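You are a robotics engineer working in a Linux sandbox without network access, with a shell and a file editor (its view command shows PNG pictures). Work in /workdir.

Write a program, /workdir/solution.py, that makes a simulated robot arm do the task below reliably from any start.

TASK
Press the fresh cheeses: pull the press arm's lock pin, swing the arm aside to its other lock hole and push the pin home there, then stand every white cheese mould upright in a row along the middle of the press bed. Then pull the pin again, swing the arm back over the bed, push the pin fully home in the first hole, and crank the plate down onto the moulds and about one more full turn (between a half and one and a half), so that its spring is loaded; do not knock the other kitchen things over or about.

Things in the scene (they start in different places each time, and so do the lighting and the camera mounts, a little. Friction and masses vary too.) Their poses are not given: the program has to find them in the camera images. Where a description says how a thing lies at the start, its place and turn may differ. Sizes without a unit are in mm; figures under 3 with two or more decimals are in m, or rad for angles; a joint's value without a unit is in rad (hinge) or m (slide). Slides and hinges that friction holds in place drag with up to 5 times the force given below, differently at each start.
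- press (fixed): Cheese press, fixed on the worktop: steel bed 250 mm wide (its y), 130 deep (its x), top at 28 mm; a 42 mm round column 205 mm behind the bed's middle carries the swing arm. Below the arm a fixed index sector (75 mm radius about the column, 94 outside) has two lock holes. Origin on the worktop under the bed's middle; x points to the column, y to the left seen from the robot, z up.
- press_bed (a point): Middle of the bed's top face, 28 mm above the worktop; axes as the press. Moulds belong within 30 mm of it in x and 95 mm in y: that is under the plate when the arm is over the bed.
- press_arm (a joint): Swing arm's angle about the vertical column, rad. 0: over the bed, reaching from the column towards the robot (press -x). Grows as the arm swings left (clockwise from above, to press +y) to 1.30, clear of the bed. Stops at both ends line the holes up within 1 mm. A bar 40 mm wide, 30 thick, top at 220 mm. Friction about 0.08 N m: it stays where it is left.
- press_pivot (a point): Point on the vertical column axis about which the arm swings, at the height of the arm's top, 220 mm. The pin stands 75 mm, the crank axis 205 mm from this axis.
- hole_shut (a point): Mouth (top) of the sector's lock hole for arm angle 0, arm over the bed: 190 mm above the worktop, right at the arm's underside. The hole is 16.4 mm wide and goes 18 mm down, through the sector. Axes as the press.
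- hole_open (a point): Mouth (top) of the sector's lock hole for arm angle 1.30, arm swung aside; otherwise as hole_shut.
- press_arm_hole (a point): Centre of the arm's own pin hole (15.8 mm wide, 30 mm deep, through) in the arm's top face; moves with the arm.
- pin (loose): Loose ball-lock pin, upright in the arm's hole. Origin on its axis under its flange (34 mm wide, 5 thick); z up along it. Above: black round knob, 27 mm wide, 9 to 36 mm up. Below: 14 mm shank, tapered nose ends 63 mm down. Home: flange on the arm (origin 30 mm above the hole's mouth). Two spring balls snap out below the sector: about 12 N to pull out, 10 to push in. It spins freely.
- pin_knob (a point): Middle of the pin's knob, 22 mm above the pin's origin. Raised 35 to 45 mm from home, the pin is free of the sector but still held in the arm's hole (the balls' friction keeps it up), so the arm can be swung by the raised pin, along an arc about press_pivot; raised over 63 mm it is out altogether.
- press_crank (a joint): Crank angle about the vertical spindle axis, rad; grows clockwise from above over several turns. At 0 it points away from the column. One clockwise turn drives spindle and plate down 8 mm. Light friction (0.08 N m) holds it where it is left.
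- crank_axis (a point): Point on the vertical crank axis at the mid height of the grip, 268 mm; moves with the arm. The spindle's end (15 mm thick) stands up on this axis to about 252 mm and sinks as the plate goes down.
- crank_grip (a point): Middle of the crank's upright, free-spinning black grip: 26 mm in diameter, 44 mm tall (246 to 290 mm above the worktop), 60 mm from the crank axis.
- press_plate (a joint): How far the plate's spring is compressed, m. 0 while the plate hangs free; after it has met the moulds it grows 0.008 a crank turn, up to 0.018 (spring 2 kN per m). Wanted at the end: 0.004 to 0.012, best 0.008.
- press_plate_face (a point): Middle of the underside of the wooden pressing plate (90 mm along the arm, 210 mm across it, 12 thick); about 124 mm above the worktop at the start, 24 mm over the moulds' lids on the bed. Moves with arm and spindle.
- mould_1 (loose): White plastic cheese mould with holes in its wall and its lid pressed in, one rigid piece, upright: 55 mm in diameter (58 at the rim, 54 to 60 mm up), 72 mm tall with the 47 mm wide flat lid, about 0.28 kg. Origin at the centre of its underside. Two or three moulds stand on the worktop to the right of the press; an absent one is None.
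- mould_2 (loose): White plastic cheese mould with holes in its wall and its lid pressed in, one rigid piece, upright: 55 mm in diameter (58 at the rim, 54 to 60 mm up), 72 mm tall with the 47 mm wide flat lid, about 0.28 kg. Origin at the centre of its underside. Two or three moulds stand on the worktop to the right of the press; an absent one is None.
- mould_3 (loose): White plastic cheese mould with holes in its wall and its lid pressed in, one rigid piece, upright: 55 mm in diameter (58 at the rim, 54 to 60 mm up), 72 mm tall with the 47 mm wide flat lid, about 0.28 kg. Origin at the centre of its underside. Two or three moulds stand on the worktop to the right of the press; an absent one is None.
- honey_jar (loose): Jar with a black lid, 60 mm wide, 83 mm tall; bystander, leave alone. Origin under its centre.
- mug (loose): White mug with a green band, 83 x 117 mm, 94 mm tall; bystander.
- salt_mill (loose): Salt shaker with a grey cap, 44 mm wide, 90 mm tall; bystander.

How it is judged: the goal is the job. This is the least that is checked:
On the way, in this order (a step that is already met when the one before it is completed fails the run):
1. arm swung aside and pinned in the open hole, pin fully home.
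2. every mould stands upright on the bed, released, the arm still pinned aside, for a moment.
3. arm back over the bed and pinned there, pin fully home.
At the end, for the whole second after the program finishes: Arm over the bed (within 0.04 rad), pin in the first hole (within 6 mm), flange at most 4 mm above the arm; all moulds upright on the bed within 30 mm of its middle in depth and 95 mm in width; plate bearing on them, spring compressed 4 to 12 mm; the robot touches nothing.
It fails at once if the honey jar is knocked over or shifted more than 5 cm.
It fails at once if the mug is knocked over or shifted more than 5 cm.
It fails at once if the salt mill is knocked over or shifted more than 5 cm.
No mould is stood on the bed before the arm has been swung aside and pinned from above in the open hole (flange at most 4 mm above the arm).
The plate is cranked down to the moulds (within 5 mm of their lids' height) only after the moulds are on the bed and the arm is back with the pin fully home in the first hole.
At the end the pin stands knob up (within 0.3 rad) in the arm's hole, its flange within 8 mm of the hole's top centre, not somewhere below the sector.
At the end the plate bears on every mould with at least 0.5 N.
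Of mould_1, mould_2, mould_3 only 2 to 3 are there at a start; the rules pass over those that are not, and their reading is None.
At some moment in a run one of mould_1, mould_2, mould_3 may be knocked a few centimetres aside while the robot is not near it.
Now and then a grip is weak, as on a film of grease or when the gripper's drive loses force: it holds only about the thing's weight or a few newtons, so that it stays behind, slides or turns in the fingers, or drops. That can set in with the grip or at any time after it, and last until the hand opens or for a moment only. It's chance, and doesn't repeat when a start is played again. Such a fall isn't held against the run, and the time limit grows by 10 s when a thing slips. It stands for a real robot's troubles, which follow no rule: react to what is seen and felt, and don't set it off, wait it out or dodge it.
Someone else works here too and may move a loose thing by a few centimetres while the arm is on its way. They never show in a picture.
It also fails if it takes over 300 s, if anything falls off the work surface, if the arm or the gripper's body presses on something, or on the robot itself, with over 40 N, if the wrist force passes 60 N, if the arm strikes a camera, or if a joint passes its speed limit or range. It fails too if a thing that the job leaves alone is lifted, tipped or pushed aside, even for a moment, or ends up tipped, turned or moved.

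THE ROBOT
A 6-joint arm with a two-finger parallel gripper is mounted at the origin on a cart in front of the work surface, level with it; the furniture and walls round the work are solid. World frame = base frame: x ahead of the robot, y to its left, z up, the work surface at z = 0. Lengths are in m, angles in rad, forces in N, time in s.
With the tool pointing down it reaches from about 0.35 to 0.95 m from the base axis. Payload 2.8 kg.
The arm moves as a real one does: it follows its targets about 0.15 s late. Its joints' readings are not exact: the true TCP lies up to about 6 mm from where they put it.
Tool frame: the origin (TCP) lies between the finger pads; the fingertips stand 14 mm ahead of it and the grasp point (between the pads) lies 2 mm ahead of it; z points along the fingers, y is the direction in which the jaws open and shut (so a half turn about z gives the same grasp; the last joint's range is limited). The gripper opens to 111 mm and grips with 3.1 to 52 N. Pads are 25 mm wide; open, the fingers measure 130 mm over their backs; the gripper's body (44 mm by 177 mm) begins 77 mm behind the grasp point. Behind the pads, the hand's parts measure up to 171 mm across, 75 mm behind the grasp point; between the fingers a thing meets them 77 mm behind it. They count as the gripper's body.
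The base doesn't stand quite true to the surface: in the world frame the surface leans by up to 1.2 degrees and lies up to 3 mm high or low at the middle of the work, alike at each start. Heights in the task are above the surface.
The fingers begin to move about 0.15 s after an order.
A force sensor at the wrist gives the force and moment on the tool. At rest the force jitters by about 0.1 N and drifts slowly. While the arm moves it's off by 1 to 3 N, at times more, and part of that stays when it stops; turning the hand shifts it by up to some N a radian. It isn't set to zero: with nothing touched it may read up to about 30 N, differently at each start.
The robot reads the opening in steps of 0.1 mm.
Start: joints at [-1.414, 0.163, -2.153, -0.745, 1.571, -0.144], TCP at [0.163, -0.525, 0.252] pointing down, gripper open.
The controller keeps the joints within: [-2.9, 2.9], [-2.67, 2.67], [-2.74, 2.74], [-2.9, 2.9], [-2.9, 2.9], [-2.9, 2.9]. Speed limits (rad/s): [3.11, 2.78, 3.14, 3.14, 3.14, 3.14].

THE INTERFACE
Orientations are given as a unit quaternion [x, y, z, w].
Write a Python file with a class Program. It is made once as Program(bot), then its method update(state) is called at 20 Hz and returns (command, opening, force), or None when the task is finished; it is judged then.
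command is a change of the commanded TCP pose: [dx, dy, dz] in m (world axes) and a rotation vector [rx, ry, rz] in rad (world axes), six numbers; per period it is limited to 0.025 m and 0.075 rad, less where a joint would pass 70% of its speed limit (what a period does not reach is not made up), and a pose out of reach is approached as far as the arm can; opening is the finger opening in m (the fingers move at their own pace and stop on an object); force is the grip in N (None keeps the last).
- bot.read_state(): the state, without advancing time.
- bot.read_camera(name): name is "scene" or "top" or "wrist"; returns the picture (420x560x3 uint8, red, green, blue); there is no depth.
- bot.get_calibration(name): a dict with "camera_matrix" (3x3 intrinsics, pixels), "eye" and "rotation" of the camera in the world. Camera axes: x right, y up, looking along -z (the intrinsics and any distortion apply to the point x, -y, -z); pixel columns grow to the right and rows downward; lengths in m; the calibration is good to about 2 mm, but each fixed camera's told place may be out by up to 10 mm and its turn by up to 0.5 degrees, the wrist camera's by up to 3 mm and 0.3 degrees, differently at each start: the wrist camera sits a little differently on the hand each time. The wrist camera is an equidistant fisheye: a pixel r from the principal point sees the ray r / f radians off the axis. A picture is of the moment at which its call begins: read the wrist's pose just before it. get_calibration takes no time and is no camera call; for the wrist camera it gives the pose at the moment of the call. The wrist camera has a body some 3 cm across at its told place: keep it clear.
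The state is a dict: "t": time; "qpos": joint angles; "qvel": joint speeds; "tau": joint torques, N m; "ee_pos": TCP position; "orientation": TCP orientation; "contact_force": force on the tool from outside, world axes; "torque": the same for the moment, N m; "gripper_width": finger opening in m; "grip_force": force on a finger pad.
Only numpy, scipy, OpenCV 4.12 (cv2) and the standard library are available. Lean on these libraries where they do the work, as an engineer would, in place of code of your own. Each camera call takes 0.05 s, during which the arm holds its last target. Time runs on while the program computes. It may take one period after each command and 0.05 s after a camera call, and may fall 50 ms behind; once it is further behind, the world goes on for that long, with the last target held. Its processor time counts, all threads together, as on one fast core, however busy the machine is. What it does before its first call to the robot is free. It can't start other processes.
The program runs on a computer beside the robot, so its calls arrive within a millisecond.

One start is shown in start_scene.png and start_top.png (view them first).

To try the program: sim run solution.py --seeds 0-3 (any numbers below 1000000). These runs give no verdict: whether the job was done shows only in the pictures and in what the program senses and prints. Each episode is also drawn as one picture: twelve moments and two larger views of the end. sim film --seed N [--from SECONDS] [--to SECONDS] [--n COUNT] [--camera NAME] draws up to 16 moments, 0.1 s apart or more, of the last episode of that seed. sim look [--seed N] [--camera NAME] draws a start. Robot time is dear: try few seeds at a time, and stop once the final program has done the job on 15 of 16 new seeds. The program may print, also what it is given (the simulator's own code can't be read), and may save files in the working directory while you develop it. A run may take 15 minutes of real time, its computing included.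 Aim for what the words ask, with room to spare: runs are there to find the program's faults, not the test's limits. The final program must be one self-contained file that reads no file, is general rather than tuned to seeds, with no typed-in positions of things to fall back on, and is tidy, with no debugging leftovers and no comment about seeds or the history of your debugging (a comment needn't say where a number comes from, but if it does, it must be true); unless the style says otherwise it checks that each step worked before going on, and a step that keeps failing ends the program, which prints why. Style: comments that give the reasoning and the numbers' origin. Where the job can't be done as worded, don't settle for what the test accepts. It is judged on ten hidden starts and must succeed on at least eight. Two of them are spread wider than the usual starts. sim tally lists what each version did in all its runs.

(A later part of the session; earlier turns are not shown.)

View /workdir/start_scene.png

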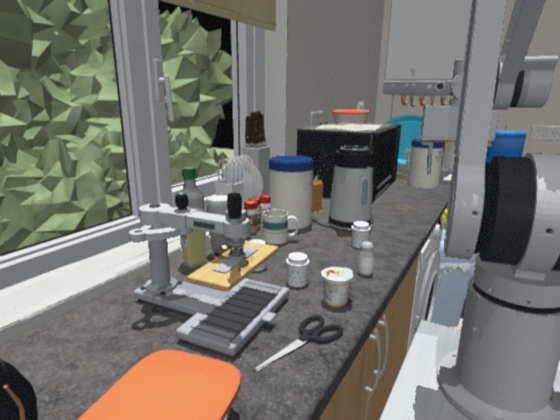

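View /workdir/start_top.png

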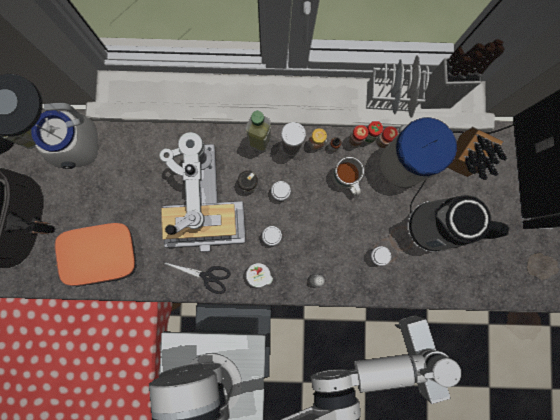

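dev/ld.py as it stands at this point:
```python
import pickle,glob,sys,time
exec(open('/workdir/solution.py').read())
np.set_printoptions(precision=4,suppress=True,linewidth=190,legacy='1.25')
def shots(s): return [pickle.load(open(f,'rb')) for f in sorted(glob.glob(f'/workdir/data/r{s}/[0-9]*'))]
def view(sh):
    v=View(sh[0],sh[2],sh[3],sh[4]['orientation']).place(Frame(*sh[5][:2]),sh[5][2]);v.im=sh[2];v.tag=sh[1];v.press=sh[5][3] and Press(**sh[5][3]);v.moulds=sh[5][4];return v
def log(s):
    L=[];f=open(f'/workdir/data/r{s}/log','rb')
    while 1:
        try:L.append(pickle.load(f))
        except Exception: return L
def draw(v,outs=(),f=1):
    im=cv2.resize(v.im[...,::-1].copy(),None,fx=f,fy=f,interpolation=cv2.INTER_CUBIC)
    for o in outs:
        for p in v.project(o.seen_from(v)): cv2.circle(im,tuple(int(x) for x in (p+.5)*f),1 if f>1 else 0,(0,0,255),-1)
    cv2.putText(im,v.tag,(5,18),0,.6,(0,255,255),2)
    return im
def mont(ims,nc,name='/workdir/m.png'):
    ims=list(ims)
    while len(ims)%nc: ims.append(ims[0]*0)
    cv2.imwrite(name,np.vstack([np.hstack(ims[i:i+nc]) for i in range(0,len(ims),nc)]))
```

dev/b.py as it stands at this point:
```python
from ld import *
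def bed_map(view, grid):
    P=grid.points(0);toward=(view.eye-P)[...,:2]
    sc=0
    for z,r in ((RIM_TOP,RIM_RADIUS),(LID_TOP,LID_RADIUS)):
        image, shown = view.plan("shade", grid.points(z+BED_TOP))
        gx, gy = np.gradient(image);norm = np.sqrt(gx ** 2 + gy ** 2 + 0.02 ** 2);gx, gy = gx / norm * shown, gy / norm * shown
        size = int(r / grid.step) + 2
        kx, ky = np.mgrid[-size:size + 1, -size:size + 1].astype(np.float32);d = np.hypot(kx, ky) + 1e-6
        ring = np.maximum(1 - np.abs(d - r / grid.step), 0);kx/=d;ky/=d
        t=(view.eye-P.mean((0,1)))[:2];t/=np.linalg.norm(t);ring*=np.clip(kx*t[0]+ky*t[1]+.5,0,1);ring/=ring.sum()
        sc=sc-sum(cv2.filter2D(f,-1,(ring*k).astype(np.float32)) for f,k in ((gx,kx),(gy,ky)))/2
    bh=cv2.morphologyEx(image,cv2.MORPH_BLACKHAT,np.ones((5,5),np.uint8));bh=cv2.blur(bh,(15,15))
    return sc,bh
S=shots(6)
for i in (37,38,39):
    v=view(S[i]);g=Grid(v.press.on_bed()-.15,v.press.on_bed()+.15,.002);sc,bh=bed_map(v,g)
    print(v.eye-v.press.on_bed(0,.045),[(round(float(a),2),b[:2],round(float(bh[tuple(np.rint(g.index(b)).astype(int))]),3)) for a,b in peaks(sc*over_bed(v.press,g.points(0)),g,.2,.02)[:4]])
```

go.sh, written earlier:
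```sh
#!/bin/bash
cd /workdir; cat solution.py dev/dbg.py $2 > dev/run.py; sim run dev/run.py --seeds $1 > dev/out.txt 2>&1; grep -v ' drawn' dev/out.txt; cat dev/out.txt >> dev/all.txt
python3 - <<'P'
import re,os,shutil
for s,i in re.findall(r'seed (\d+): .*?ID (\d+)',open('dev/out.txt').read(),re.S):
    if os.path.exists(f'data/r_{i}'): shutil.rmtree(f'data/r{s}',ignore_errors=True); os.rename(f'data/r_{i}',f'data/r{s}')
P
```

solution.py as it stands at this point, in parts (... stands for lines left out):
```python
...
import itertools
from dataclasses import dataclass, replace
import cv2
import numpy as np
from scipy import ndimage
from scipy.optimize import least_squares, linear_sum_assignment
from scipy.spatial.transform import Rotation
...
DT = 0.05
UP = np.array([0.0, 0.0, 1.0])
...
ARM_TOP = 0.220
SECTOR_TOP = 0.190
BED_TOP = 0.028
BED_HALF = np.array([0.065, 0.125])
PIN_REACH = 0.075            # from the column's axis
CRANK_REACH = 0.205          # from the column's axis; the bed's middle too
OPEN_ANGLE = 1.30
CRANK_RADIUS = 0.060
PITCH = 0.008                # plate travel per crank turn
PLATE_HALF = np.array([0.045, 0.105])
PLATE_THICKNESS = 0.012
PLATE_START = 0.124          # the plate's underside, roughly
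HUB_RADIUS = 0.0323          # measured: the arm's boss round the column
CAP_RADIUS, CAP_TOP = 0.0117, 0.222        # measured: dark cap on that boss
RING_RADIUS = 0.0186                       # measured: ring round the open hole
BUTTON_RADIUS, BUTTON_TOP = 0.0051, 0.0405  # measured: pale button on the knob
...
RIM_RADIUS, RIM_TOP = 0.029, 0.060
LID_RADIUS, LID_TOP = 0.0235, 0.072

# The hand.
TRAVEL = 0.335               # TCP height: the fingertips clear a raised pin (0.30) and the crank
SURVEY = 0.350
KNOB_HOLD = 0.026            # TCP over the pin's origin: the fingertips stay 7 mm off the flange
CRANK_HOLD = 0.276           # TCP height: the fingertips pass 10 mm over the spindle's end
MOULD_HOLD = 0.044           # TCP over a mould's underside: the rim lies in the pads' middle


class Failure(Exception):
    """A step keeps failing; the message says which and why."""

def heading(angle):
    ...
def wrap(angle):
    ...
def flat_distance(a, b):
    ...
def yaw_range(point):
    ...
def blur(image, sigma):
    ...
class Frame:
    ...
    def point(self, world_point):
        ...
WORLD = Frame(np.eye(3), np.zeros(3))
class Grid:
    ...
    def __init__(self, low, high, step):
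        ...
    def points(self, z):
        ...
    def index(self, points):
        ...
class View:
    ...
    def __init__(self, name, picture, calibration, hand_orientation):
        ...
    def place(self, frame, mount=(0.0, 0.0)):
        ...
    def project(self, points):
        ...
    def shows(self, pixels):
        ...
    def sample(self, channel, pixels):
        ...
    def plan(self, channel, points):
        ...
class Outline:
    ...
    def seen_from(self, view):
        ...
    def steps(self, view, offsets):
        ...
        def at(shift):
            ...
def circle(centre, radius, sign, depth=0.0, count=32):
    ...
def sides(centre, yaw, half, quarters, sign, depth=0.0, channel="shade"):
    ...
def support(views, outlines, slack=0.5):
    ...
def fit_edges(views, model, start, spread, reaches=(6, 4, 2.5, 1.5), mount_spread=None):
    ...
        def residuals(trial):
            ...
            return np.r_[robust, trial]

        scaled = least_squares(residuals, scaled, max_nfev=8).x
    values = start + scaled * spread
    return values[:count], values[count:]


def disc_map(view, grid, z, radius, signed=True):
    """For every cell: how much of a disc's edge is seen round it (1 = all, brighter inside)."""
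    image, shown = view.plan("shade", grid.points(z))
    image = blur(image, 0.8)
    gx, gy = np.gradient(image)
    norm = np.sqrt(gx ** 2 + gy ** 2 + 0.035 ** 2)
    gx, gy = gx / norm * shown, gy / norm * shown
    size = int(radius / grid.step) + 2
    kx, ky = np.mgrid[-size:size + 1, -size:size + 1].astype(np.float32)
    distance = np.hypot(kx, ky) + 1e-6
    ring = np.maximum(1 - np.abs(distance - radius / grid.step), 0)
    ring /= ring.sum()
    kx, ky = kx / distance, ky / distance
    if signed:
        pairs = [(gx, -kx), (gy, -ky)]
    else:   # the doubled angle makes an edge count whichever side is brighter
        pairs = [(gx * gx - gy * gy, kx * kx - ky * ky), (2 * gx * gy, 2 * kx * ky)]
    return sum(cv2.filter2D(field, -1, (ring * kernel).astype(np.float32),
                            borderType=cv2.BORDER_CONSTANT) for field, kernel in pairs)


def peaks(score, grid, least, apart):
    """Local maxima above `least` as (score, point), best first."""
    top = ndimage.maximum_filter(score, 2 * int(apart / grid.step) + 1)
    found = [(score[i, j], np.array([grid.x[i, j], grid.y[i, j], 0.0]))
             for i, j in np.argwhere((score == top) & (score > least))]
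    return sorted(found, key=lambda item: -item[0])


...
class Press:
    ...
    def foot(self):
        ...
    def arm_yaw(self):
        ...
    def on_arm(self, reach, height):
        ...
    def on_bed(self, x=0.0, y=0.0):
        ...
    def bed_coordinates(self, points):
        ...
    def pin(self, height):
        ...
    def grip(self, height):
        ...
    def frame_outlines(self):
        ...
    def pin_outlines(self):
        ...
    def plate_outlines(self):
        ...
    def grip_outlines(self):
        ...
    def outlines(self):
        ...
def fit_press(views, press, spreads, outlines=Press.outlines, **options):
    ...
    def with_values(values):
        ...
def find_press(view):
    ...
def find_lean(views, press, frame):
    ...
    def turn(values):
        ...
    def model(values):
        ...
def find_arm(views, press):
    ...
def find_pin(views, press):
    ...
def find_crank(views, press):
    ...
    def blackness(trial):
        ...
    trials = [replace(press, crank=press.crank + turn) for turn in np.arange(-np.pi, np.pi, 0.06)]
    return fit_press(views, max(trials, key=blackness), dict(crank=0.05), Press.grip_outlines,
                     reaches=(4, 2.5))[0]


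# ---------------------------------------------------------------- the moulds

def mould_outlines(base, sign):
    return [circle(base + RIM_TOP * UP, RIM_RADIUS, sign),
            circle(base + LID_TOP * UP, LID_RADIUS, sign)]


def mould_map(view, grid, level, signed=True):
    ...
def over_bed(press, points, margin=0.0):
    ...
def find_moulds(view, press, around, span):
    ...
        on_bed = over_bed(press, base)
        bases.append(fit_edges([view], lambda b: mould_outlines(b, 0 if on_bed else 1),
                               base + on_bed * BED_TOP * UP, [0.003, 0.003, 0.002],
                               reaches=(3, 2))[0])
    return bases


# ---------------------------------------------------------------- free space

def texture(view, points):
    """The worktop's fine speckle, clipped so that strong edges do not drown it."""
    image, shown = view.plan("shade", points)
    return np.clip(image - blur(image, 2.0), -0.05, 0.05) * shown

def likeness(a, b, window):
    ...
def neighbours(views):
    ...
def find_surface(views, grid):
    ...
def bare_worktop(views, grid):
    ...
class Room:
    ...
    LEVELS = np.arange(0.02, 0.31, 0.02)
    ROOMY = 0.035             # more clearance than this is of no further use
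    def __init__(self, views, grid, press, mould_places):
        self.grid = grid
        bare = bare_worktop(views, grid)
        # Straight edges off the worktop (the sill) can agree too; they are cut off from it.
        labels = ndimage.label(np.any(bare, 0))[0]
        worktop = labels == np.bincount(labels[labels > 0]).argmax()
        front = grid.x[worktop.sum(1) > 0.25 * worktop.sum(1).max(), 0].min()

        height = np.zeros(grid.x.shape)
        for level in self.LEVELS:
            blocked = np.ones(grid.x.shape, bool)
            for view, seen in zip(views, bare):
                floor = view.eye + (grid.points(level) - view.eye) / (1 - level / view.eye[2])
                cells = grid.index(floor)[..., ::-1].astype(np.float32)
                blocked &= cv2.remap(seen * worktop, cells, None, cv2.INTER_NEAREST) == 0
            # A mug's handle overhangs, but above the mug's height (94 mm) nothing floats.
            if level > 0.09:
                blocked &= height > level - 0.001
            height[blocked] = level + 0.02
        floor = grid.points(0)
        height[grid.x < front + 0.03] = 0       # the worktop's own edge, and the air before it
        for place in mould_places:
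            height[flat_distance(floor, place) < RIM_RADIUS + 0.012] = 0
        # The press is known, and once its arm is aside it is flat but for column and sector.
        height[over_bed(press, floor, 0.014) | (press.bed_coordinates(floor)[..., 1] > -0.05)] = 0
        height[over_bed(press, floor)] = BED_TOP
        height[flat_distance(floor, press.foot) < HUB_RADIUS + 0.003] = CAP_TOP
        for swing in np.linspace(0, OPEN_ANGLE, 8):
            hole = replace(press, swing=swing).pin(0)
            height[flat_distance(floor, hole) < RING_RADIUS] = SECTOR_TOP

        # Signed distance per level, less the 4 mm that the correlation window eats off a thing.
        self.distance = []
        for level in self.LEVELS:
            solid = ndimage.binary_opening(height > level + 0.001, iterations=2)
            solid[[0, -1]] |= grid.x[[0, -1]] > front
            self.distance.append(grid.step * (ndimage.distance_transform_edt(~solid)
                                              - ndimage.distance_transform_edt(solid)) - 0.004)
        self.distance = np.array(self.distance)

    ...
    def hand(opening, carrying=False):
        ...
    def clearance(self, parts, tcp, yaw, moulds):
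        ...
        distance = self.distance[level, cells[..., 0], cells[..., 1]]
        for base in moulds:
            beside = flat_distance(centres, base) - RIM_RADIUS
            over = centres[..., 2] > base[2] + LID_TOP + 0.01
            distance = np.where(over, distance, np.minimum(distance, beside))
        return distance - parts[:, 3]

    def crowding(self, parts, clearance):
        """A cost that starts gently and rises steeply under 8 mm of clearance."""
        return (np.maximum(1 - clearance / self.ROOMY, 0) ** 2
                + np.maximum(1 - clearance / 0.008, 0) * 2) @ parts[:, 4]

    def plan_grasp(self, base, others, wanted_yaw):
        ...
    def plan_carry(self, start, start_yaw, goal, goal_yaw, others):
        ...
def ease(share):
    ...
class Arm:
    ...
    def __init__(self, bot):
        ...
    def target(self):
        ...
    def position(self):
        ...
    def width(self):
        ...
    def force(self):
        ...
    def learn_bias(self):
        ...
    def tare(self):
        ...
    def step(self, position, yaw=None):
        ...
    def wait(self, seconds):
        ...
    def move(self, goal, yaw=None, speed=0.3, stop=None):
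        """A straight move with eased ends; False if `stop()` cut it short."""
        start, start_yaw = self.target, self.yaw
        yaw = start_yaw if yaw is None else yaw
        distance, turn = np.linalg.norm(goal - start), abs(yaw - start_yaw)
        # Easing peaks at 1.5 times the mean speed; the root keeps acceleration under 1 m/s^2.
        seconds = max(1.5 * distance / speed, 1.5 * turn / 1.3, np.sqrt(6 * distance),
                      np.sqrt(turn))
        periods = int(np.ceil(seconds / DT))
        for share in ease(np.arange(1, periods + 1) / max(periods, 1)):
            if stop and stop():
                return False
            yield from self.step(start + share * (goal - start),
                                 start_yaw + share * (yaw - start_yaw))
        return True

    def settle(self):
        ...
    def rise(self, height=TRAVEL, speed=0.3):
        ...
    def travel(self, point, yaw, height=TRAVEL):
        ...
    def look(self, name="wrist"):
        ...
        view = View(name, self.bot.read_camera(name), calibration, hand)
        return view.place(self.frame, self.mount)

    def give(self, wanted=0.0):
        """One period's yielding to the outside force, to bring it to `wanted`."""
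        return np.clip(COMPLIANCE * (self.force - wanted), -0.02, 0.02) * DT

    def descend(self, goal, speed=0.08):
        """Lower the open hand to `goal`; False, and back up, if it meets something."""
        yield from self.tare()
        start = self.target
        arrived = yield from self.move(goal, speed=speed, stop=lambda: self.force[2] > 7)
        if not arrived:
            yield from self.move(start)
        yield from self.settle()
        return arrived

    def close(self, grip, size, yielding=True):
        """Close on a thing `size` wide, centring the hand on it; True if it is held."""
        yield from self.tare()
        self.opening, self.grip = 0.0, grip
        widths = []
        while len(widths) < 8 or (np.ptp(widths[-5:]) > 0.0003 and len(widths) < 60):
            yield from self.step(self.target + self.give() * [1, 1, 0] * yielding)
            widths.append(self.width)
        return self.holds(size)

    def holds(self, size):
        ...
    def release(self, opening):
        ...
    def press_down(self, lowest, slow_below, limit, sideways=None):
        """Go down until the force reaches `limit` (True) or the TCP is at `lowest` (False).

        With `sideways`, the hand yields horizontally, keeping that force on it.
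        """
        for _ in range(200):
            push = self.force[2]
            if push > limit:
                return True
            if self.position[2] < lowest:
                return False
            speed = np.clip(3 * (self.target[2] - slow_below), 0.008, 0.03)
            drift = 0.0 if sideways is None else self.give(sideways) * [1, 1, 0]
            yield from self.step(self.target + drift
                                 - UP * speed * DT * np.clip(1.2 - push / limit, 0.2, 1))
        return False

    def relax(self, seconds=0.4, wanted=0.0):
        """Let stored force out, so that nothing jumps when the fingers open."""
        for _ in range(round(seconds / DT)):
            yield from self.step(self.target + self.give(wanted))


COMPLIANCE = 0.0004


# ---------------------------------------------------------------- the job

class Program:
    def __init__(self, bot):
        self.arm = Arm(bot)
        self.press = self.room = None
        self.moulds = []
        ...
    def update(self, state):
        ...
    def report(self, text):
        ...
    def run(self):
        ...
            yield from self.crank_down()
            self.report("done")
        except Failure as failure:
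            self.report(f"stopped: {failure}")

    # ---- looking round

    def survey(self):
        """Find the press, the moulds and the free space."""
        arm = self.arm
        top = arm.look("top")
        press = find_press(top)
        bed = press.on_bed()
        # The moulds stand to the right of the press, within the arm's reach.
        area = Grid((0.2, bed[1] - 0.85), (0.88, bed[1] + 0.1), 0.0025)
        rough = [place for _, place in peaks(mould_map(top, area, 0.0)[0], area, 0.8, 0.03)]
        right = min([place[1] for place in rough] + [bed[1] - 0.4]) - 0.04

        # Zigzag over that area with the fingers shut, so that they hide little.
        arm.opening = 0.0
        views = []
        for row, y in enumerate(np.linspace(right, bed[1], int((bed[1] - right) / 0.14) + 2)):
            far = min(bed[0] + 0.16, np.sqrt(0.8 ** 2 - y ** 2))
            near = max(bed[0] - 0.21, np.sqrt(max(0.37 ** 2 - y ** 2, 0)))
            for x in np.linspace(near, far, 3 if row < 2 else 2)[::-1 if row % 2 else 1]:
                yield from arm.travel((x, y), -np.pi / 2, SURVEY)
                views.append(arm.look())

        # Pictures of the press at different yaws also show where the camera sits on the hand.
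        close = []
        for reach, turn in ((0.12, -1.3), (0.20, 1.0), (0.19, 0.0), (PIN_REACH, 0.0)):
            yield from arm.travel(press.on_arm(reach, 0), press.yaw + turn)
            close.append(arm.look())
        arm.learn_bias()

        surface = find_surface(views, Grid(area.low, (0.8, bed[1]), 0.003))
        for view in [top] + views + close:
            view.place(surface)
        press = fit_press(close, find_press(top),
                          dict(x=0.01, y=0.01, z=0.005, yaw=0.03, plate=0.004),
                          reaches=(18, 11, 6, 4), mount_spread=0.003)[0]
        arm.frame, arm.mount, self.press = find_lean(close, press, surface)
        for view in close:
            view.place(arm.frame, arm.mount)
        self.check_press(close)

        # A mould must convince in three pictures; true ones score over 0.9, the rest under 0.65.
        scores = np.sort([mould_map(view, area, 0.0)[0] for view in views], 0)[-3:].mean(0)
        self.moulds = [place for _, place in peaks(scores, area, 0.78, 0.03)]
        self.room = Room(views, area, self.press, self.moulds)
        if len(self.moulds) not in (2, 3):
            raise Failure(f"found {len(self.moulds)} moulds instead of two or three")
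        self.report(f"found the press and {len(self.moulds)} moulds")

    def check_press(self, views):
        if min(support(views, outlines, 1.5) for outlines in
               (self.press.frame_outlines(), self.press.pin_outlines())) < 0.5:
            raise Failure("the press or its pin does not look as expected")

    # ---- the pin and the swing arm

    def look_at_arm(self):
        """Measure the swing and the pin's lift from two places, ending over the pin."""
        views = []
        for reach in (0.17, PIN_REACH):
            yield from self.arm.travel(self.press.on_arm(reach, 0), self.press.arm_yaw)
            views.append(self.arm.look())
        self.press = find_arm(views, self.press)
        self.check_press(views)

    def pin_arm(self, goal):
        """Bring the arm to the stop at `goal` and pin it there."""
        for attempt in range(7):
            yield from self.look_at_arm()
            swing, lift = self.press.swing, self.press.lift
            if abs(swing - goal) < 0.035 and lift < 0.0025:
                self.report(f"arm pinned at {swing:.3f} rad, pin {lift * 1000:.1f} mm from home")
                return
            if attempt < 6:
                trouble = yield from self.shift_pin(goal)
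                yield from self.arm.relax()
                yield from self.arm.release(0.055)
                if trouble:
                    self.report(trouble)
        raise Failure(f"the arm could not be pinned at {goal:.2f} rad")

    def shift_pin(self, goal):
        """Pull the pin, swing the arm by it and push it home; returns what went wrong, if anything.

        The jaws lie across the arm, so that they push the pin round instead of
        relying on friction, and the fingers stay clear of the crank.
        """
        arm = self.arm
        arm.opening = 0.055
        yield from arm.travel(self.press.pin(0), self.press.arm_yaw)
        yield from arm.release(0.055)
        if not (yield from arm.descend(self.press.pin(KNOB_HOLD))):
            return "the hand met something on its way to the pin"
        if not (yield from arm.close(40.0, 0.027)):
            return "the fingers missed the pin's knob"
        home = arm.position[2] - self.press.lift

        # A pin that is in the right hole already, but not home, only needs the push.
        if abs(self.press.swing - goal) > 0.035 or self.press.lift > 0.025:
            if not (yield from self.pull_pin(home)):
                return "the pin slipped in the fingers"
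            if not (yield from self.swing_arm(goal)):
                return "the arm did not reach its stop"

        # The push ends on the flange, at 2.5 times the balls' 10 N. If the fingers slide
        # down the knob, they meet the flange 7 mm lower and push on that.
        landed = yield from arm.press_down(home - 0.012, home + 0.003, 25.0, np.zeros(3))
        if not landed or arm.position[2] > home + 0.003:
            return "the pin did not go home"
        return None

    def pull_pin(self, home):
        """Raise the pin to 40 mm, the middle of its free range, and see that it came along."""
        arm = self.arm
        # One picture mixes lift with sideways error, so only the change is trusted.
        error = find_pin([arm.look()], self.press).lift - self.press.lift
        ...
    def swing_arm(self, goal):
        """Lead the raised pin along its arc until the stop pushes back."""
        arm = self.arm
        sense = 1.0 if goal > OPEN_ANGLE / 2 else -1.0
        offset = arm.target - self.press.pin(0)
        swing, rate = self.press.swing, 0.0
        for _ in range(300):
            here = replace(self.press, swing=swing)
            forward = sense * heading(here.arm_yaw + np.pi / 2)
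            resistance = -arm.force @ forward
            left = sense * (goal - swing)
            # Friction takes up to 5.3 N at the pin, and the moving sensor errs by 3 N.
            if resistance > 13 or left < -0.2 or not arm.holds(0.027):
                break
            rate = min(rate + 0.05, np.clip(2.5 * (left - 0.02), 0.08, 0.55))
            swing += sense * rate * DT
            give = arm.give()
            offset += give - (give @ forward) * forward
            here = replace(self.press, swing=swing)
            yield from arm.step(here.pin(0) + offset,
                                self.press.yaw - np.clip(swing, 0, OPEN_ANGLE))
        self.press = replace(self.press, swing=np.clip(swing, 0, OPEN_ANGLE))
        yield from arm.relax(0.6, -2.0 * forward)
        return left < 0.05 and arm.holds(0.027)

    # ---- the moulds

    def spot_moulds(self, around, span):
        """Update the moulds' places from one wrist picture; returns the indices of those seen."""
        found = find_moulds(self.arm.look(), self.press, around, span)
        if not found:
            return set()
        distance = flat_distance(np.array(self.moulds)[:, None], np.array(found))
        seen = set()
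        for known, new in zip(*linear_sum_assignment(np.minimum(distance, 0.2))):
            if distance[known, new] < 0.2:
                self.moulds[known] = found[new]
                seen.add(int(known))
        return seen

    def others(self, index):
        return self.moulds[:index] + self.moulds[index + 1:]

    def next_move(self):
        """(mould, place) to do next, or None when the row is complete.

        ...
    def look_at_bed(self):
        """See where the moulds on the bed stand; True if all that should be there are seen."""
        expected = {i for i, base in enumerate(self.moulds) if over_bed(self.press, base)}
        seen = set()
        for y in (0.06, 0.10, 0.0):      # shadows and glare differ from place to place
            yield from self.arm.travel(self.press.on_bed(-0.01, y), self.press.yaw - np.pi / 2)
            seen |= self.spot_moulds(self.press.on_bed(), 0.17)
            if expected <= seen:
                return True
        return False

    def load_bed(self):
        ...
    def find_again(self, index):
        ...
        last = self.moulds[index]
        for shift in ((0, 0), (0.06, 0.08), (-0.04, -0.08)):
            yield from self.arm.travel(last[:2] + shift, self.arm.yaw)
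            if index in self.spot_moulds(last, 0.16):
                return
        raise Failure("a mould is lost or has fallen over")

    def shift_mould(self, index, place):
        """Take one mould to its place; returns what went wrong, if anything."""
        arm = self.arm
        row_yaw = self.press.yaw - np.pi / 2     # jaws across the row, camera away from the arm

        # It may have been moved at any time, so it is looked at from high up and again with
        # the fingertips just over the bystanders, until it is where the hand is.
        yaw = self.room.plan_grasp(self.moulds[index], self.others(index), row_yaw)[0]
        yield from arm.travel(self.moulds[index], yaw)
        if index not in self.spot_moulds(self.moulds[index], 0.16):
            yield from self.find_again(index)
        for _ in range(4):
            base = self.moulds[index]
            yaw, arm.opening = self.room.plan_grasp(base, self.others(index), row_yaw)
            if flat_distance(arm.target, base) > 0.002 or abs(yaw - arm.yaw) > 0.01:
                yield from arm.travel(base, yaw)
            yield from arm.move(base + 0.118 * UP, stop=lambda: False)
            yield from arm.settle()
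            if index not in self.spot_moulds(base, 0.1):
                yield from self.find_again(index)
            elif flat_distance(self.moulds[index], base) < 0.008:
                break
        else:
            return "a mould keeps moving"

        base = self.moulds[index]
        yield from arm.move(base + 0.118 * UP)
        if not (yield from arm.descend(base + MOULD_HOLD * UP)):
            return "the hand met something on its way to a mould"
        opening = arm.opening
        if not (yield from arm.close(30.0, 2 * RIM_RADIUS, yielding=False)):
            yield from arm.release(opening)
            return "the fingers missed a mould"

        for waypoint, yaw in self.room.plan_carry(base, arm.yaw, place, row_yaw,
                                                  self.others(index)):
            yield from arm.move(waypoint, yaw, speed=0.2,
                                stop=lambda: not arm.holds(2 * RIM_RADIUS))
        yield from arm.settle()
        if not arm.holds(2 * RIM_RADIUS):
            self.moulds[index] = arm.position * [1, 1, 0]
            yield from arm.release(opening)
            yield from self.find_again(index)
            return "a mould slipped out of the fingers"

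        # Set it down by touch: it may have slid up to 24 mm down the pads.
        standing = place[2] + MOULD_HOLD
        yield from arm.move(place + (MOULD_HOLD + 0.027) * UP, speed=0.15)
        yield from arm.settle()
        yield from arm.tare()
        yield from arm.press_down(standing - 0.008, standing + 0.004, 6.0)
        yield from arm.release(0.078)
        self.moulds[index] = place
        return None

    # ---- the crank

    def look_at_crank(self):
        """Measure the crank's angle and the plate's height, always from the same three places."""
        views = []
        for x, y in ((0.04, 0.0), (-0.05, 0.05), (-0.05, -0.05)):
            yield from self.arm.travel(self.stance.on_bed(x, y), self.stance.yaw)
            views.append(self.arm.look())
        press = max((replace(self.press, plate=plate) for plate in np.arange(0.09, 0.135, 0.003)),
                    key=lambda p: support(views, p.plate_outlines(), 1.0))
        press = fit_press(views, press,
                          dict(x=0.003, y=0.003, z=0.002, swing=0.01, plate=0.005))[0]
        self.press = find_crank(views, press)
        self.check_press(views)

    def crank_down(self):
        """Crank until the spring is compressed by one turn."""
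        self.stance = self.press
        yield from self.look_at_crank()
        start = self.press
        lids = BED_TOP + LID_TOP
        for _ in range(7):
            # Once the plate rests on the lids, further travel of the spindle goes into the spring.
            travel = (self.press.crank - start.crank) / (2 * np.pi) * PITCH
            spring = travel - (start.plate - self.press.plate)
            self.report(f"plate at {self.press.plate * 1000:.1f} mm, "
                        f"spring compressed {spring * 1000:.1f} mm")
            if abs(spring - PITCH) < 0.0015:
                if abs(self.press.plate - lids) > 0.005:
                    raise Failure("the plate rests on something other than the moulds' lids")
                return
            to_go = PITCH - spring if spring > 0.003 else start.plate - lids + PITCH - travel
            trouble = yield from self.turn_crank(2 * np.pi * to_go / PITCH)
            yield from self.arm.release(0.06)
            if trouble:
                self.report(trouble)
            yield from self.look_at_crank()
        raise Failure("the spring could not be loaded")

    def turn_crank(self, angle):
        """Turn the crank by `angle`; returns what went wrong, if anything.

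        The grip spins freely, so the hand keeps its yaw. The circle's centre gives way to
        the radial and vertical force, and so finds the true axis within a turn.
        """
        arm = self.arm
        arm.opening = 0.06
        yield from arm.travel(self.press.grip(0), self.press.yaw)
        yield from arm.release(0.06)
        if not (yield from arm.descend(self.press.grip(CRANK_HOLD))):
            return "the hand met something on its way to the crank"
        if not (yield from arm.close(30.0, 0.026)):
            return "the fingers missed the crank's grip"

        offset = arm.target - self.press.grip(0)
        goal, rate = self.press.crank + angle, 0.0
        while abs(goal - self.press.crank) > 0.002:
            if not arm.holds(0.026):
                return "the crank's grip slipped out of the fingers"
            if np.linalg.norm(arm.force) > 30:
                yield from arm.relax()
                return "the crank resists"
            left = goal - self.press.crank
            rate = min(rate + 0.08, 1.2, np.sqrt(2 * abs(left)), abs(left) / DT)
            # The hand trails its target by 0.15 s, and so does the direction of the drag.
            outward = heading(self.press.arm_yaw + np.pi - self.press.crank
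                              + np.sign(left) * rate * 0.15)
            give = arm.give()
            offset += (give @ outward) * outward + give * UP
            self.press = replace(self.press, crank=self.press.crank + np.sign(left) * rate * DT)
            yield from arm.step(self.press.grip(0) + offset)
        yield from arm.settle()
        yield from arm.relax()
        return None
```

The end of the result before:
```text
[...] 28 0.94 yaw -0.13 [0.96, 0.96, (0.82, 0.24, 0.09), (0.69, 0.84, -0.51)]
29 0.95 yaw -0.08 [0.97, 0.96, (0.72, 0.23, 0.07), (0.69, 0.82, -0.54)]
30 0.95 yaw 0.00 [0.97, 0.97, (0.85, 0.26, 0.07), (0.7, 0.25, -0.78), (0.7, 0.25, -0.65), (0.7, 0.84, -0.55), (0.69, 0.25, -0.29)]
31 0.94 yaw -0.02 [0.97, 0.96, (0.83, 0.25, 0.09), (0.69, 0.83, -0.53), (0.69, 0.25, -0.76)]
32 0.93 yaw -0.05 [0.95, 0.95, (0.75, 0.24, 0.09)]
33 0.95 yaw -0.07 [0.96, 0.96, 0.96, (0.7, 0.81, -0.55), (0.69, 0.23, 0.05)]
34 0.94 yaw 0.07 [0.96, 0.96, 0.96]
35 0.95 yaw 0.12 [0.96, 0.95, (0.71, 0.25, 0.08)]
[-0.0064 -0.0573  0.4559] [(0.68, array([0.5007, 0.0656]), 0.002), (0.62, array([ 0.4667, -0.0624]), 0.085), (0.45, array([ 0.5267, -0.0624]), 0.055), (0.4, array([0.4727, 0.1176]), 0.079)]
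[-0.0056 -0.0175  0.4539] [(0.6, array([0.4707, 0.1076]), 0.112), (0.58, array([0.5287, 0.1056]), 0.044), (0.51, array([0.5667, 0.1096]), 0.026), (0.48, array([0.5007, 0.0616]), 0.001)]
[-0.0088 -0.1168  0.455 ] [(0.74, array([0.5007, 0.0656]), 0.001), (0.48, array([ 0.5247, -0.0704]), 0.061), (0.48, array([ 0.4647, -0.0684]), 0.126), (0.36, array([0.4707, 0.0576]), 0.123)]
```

```bash
cd /workdir; cat > dev/ed.py <<'E'
s=open('/workdir/solution.py').read()
def rep(a,b):
    global s
    assert s.count(a)==1,(a,s.count(a)); s=s.replace(a,b)
def span(a,b,new):
    global s
    assert s.count(a)==1,(a,s.count(a)); i=s.index(a); j=s.index(b,i) if b else len(s); s=s[:i]+new+s[j:]
def save(): open('/workdir/solution.py','w').write(s)
E
cat > dev/e1.py <<'E'
from ed import *
span('def disc_map(','def peaks(','''def disc_map(view, grid, z, radius, side=None):
    """For every cell: how much of a bright disc's edge is seen round it (1 = all of it).

    With a direction `side`, only that side of the disc counts.
    """
    image, shown = view.plan("shade", grid.points(z))
    gx, gy = np.gradient(blur(image, 0.8) if side is None else image)
    norm = np.sqrt(gx ** 2 + gy ** 2 + 0.035 ** 2)
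    size = int(radius / grid.step) + 2
    kx, ky = np.mgrid[-size:size + 1, -size:size + 1]
    distance = np.hypot(kx, ky) + 1e-6
    ring = np.maximum(1 - np.abs(distance - radius / grid.step), 0)
    if side is not None:
        ring *= np.clip(np.cos(np.arctan2(ky, kx) - np.arctan2(side[1], side[0])) + 0.5, 0, 1)
    ring /= ring.sum()
    return -sum(cv2.filter2D(g / norm * shown, -1, ring * k / distance,
                             borderType=cv2.BORDER_CONSTANT) for g, k in ((gx, kx), (gy, ky)))


''')
span('def mould_outlines(','# ---------------------------------------------------------------- free space','''def mould_outlines(base):
    return [circle(base + RIM_TOP * UP, RIM_RADIUS, 1), circle(base + LID_TOP * UP, LID_RADIUS, 1)]


def white_lids(view, grid, level):
    """The cells at which a lid would be in the picture and colourless."""
    size = (int(0.03 / grid.step) | 1,) * 2           # a square that fits inside the lid
    colour, shown = view.plan("colour", grid.points(level + LID_TOP))
    shown = cv2.erode(shown.astype(np.uint8), np.ones(size, np.uint8), iterations=2)
    return (cv2.blur(colour, size) < 0.16) & (shown > 0)


def worktop_mould_map(view, grid):
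    """How like a mould on the dark worktop each cell looks (measured: over 0.9, others 0.7)."""
    rim = disc_map(view, grid, RIM_TOP, RIM_RADIUS)
    lid = disc_map(view, grid, LID_TOP, LID_RADIUS)
    # From straight above the white lid melts into the rim, from aside it hides part of it.
    return (0.7 * np.maximum(rim, lid) + 0.3 * np.minimum(rim, lid)) * white_lids(view, grid, 0.0)


def bed_mould_map(view, grid, around):
    """The same on the bed, where sunlit steel is as white as a mould.

    What remains is the shaded wall under lid and rim on the side that faces the
    camera, and that the lid hides the bed's thin dark grooves.
    """
    side = view.eye - around
    edges = (disc_map(view, grid, BED_TOP + RIM_TOP, RIM_RADIUS, side)
             + disc_map(view, grid, BED_TOP + LID_TOP, LID_RADIUS, side)) / 2
    image = view.plan("shade", grid.points(BED_TOP + LID_TOP))[0]
    lines = cv2.morphologyEx(image, cv2.MORPH_BLACKHAT, np.ones((5, 5), np.uint8))
    plain = cv2.blur(lines, (int(0.028 / grid.step) | 1,) * 2) < 0.012
    return edges * plain * white_lids(view, grid, BED_TOP)


def over_bed(press, points, margin=0.0):
    return (np.abs(press.bed_coordinates(points)) < BED_HALF + margin).all(-1)


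def find_moulds(view, press, around, span):
    """The bases of the upright moulds that one wrist picture shows within `span` of a point."""
    grid = Grid(around - span - 0.04, around + span + 0.04, 0.002)
    bed = over_bed(press, grid.points(0))
    starts = peaks(worktop_mould_map(view, grid) * ~bed, grid, 0.72, 0.03)
    if bed.any():
        starts += [(score, base + BED_TOP * UP) for score, base
                   in peaks(bed_mould_map(view, grid, around) * bed, grid, 0.45, 0.04)]
    return [fit_edges([view], mould_outlines, base + press.z * UP, [0.003, 0.003, 0.001],
                      reaches=(3, 2))[0] for _, base in starts]


def pair_up(known, found, within):
    """The best one-to-one matching of two lists of places, as {known index: found place}."""
    if not known or not found:
        return {}
    distance = np.minimum(flat_distance(np.array(known)[:, None], np.array(found)), within)
    return {int(i): found[j] for i, j in zip(*linear_sum_assignment(distance))
            if distance[i, j] < within}


''')
rep('''        self.grid = grid
        bare''','''        self.grid, self.mould_places = grid, np.array(mould_places)
        bare''')
rep('''    def crowding(''','''    def may_be_stale(self, base):
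        """Has a mould moved since the map was made, and so near to something as to push it?"""
        foot = np.array([[0, 0, 0.05, RIM_RADIUS, 1]])
        return (flat_distance(self.mould_places, base).min() > 0.012
                and self.clearance(foot, base * [1, 1, 0], 0.0, [])[0] < 0.01)

    def crowding(''')
rep('''COMPLIANCE = 0.0004


''','')
rep('''TRAVEL = ''','''# Against a stop the arm is about 8 N/mm stiff and answers 0.25 s late (measured);
# yielding any faster than this many m/s per N would make it oscillate.
COMPLIANCE = 0.0004
MOULD_GAUGE = 0.055          # what the gripper reads on a mould (measured)
TRAVEL = ''')
rep("CRANK_HOLD = 0.276           # TCP height: the fingertips pass 10 mm over the spindle's end","CRANK_PUSH = 0.278           # TCP height: the fingertips are level with the grip's middle")
span('    def descend(','    def close(','''    def descend(self, goal, speed=0.06):
        """Lower the hand to `goal`; False, and back up, if it meets something."""
        yield from self.tare()
        start = self.target
        arrived = yield from self.move(goal, speed=speed, stop=lambda: self.force[2] > 5)
        if not arrived:
            yield from self.step(self.position + 0.005 * UP)
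            yield from self.move(start)
        yield from self.settle()
        return arrived

''')
rep('''            if push > limit:
                return True
''','''            if push > limit:
                # The target is 2 mm ahead of the hand; left there, it would add some 15 N.
                yield from self.step(np.r_[self.target[:2], self.position[2]])
                return True
''')
span('    def survey(self)','    def check_press','''    def survey(self):
        """Find the press, the moulds and the free space."""
        arm = self.arm
        top = arm.look("top")
        self.press = press = find_press(top)
        self.moulds = self.moulds_from_top(top)
        views = yield from self.fly_over()

        # Pictures of the press at different yaws also show where the camera sits on the hand.
        close = []
        for reach, turn in ((0.12, -1.3), (0.20, 1.0), (0.19, 0.0), (PIN_REACH, 0.0)):
            yield from arm.travel(press.on_arm(reach, 0), press.yaw + turn)
            close.append(arm.look())
        arm.learn_bias()
        surface = self.level(views)
        for view in [top] + close:
            view.place(surface)
        press = fit_press(close, find_press(top),
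                          dict(x=0.01, y=0.01, z=0.005, yaw=0.03, plate=0.004),
                          reaches=(18, 11, 6, 4), mount_spread=0.003)[0]
        arm.frame, arm.mount, self.press = find_lean(close, press, surface)
        for view in close:
            view.place(arm.frame, arm.mount)
        self.check_press(close)

        # The top camera saw every mould at one moment, so its count stands even if one was
        # knocked during the flight. Its places are some 10 mm out; the wrist camera's are not.
        seen = self.map_worktop(views)
        for index, place in pair_up(self.moulds, seen, 0.1).items():
            self.moulds[index] = place
        if len(self.moulds) < 3:
            self.moulds += [place for place in seen if
                            all(flat_distance(place, known) > 0.1 for known in self.moulds)]
        if len(self.moulds) not in (2, 3):
            raise Failure(f"found {len(self.moulds)} moulds instead of two or three")
        self.report(f"found the press and {len(self.moulds)} moulds")

    def area(self):
        """The part of the worktop that matters: the bed, and to its right as far as the reach."""
        y = self.press.on_bed()[1]
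        return Grid((0.2, y - 0.85), (0.88, y + 0.1), 0.0025)

    def moulds_from_top(self, view):
        area = self.area()
        right = self.press.bed_coordinates(area.points(0))[..., 1] < -0.05
        return [place for _, place in peaks(worktop_mould_map(view, area) * right, area, 0.83, 0.03)]

    def fly_over(self):
        """Zigzag over the moulds with the fingers shut, so that they hide little."""
        bed = self.press.on_bed()
        right = min([place[1] for place in self.moulds] + [bed[1] - 0.4]) - 0.04
        self.arm.opening = 0.0
        views = []
        for row, y in enumerate(np.linspace(right, bed[1], int((bed[1] - right) / 0.14) + 2)):
            far = min(bed[0] + 0.16, np.sqrt(0.8 ** 2 - y ** 2))
            near = max(bed[0] - 0.21, np.sqrt(max(0.37 ** 2 - y ** 2, 0)))
            for x in np.linspace(near, far, 3 if row < 2 else 2)[::-1 if row % 2 else 1]:
                yield from self.arm.travel((x, y), -np.pi / 2, SURVEY)
                views.append(self.arm.look().place(WORLD))
        return views

    def level(self, views):
        """Put a flight's pictures into the frame of the surface that they show."""
        surface = find_surface(views, Grid(self.area().low, (0.8, self.press.on_bed()[1]), 0.003))
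        for view in views:
            view.place(surface)
        return surface

    def map_worktop(self, views):
        """Make the map of free space; returns the moulds that convince in three pictures."""
        area = self.area()
        scores = np.sort([worktop_mould_map(view, area) for view in views], 0)[-3:].mean(0)
        seen = [place for _, place in peaks(scores, area, 0.8, 0.03)
                if not over_bed(self.press, place, 0.02)]
        matched = pair_up(self.moulds, seen, 0.025)
        unseen = [place for index, place in enumerate(self.moulds) if index not in matched]
        self.room = Room(views, area, self.press, seen + unseen)
        return seen

''')
rep('''        # The push ends on the flange, at 2.5 times the balls' 10 N. If the fingers slide
        # down the knob, they meet the flange 7 mm lower and push on that.
        landed = yield from arm.press_down(home - 0.012, home + 0.003, 25.0, np.zeros(3))
        if not landed or arm.position[2] > home + 0.003:
            return "the pin did not go home"
        return None
''','''        # The push ends on the flange, well over the balls' 10 N. If the fingers slide down
        # the knob, they meet the flange 7 mm lower and push on that.
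        for limit in (16.0, 27.0):
            landed = yield from arm.press_down(home - 0.012, home + 0.003, limit, np.zeros(3))
            if landed and arm.position[2] < home + 0.003:
                return None
        return "the pin did not go home"
''')
rep("rate = min(rate + 0.05, np.clip(2.5 * (left - 0.02), 0.08, 0.55))","""# With a joint over 0.25 rad/s the hand strays 7 mm in height (measured).
            rate = min(rate + 0.05, np.clip(2.5 * (left - 0.02), 0.08, 0.2))""")
span('    def spot_moulds','    def others','''    def spot_moulds(self, around, span):
        """Update the moulds' places from one wrist picture; returns the indices of those seen."""
        seen = pair_up(self.moulds, find_moulds(self.arm.look(), self.press, around, span), 0.12)
        for index, base in seen.items():
            self.moulds[index] = base
        return set(seen)

''')
span('        for y in (0.06, 0.10, 0.0)','        return False\n\n    def load_bed','''        # Slanting views show the shaded walls; shadows and glare differ from place to place.
        for x, y in ((-0.12, 0.06), (0.12, 0.06), (-0.05, -0.08), (0.05, 0.16)):
            yield from self.arm.travel(self.press.on_bed(x, y), self.press.yaw - np.pi / 2)
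            seen |= self.spot_moulds(self.press.on_bed(), 0.15)
            if expected <= seen:
                return True
''')
span('    def shift_mould','        for waypoint, yaw in self.room','''    def approach(self, index):
        """Bring the open hand to just over a mould; False if the mould keeps moving.

        It may be moved at any time, so it is looked at from high up, from half way down
        and with the fingertips 12 mm over its lid. If it has moved, the plan starts anew.
        """
        arm = self.arm
        for _ in range(5):
            base = self.moulds[index]
            if not over_bed(self.press, base, 0.06) and self.room.may_be_stale(base):
                self.report("a mould was moved against something: mapping the worktop again")
                views = yield from self.fly_over()
                self.level(views)
                self.map_worktop(views)
            yaw, arm.opening = self.room.plan_grasp(base, self.others(index), self.row_yaw())
            yield from arm.travel(base, yaw)
            for height in (None, 0.15, LID_TOP + 0.026):
                if height:
                    yield from arm.move(self.moulds[index] + height * UP)
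                    yield from arm.settle()
                if index not in self.spot_moulds(base, 0.12):
                    yield from self.find_again(index)
                    break
                if flat_distance(self.moulds[index], base) > 0.01:
                    break
            else:
                return True
        return False

    def row_yaw(self):
        """The hand's yaw at the bed: jaws across the row, camera away from the swung arm."""
        return self.press.yaw - np.pi / 2

    def shift_mould(self, index, place):
        """Take one mould to its place; returns what went wrong, if anything."""
        arm = self.arm
        if not (yield from self.approach(index)):
            return "a mould keeps moving"
        base, opening = self.moulds[index], arm.opening
        yield from arm.move(np.r_[base[:2], arm.target[2]])
        if not (yield from arm.descend(base + MOULD_HOLD * UP, speed=0.05)):
            return "the hand met something on its way to a mould"
        if not (yield from arm.close(30.0, MOULD_GAUGE, yielding=False)):
            yield from arm.release(opening)
            return "the fingers missed a mould"

''')
rep("place, row_yaw,\n","place, self.row_yaw(),\n")
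rep("stop=lambda: not arm.holds(2 * RIM_RADIUS))","stop=lambda: not arm.holds(MOULD_GAUGE))")
rep("if not arm.holds(2 * RIM_RADIUS):","if not arm.holds(MOULD_GAUGE):")
rep("standing + 0.004, 6.0)","standing + 0.004, 4.0)")
rep("            yield from self.arm.release(0.06)\n","")
span('    def turn_crank',None,'''    def turn_crank(self, angle):
        """Turn the crank by `angle`; returns what went wrong, if anything.

        The shut fingers push the free-spinning grip round from behind. Clamping it would
        not do: whenever a joint reverses, the hand leaves the circle by 3 mm (measured),
        and against a clamped grip that makes up to 50 N.
        """
        arm, start = self.arm, self.press
        sense = np.sign(angle)
        # The fingers touch the grip about 26 mm, or 0.44 rad, behind it; they come down
        # 20 mm further back.
        touching, clear = 0.44 * sense, 0.78 * sense

        def fingers(crank):
            return replace(start, crank=crank).grip(CRANK_PUSH)

        at, goal = start.crank - clear, start.crank + angle - touching
        arm.opening = 0.0
        yield from arm.travel(fingers(at), start.yaw)
        yield from arm.release(0.0)
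        if not (yield from arm.descend(fingers(at))):
            return "the hand met something on its way to the crank"
        rate = 0.0
        # The crank's friction takes up to 6.7 N along the circle; a slanting push needs more.
        while abs(goal - at) > 0.002 and np.linalg.norm(arm.force) < 25:
            left = abs(goal - at)
            top_rate = 0.5 if abs(at - start.crank) > 0.3 and sense * (at - start.crank) < 0 else 1.2
            rate = min(rate + 0.08, top_rate, np.sqrt(2 * left), left / DT)
            at += sense * rate * DT
            yield from arm.step(fingers(at))
        arrived = abs(goal - at) <= 0.002
        if arrived:
            yield from arm.settle()
        yield from arm.move(fingers(at - 0.25 * sense))
        self.press = replace(start, crank=at + touching)
        return None if arrived else "the crank resists"
''')
rep("            top_rate = 0.5 if abs(at - start.crank) > 0.3 and sense * (at - start.crank) < 0 else 1.2\n","            top_rate = 0.4 if sense * (at - start.crank) < -0.3 else 1.2     # meet it gently\n")
rep("    def look_at_crank(self):\n        \"\"\"Measure the crank's angle and the plate's height, always from the same three places.\"\"\"\n        views = []\n","    def look_at_crank(self, stance):\n        \"\"\"Measure the crank's angle and the plate's height from three places over `stance`.\"\"\"\n        views = []\n")
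rep("self.stance.on_bed(x, y), self.stance.yaw","stance.on_bed(x, y), stance.yaw")
rep("        self.stance = self.press\n        yield from self.look_at_crank()","        stance = self.press       # the same viewpoints each time, so that their errors cancel\n        yield from self.look_at_crank(stance)")
rep("            yield from self.look_at_crank()","            yield from self.look_at_crank(stance)")
save()
E
python3 dev/e1.py; cat > dev/b.py <<'E'
from ld import *
S=shots(6)
for i in (29,32,37,38,39):
    v=view(S[i]);print(find_moulds(v,v.press,v.press.on_bed() if i>33 else v.moulds[0],.15))
E
python3 dev/b.py; time dev/go.sh 0,20,23
```

```text
[array([ 0.6573, -0.1467,  0.0016])]
[array([ 0.6581, -0.1464,  0.0007])]
[array([0.4999, 0.0652, 0.0295])]
[]
[array([0.5   , 0.0651, 0.0296])]
seed 0: ran (173.1 s, 4.7 s of it while the program computed)
  peaks (forces smoothed over 0.04 s; joint_speed as a share of its limit): {'wrist_N': 20.21, 'joint_speed': 0.67}; upsets: ['mould_1 knocked at 52.8 s']
  printed:
    ID 22115
      25.9 s  found the press and 3 moulds
      53.4 s  arm pinned at 1.301 rad, pin -1.7 mm from home
     103.5 s  the moulds stand in a row
     128.1 s  arm pinned at 0.010 rad, pin -2.2 mm from home
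     131.6 s  plate at 121.9 mm, spring compressed 0.0 mm
     160.0 s  plate at 97.4 mm, spring compressed 5.4 mm
     171.5 s  plate at 97.6 mm, spring compressed 8.1 mm
     171.5 s  done
seed 20: ran (179.64 s, 4.14 s of it while the program computed)
  peaks (forces smoothed over 0.04 s; joint_speed as a share of its limit): {'wrist_N': 20.15, 'joint_speed': 0.41}; upsets: ['mould_1 was moved 26 mm at 68.3 s']
  printed:
    ID 26118
      28.9 s  found the press and 3 moulds
      41.6 s  the pin slipped in the fingers
      65.7 s  arm pinned at 1.299 rad, pin 0.3 mm from home
     120.9 s  the moulds stand in a row
     145.1 s  arm pinned at 0.014 rad, pin 0.5 mm from home
     148.9 s  plate at 122.2 mm, spring compressed 0.0 mm
     178.1 s  plate at 100.6 mm, spring compressed 8.5 mm
     178.1 s  done
seed 23: ran (170.92 s, 3.52 s of it while the program computed)
  peaks (forces smoothed over 0.04 s; joint_speed as a share of its limit): {'wrist_N': 20.59, 'joint_speed': 0.4}; upsets: ['mould_3 knocked at 36.3 s', 'mould_1 was moved 27 mm at 71.4 s']
  printed:
    ID 02302
      26.1 s  found the press and 3 moulds
      52.5 s  arm pinned at 1.302 rad, pin -0.8 mm from home
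      96.6 s  a mould slipped out of the fingers
     112.0 s  the moulds stand in a row
     136.0 s  arm pinned at 0.012 rad, pin -1.6 mm from home
     139.7 s  plate at 123.1 mm, spring compressed 0.0 mm
     169.4 s  plate at 100.5 mm, spring compressed 8.3 mm
     169.4 s  done
3 run

real	10m43.355s
user	0m0.156s
sys	0m0.037s
```

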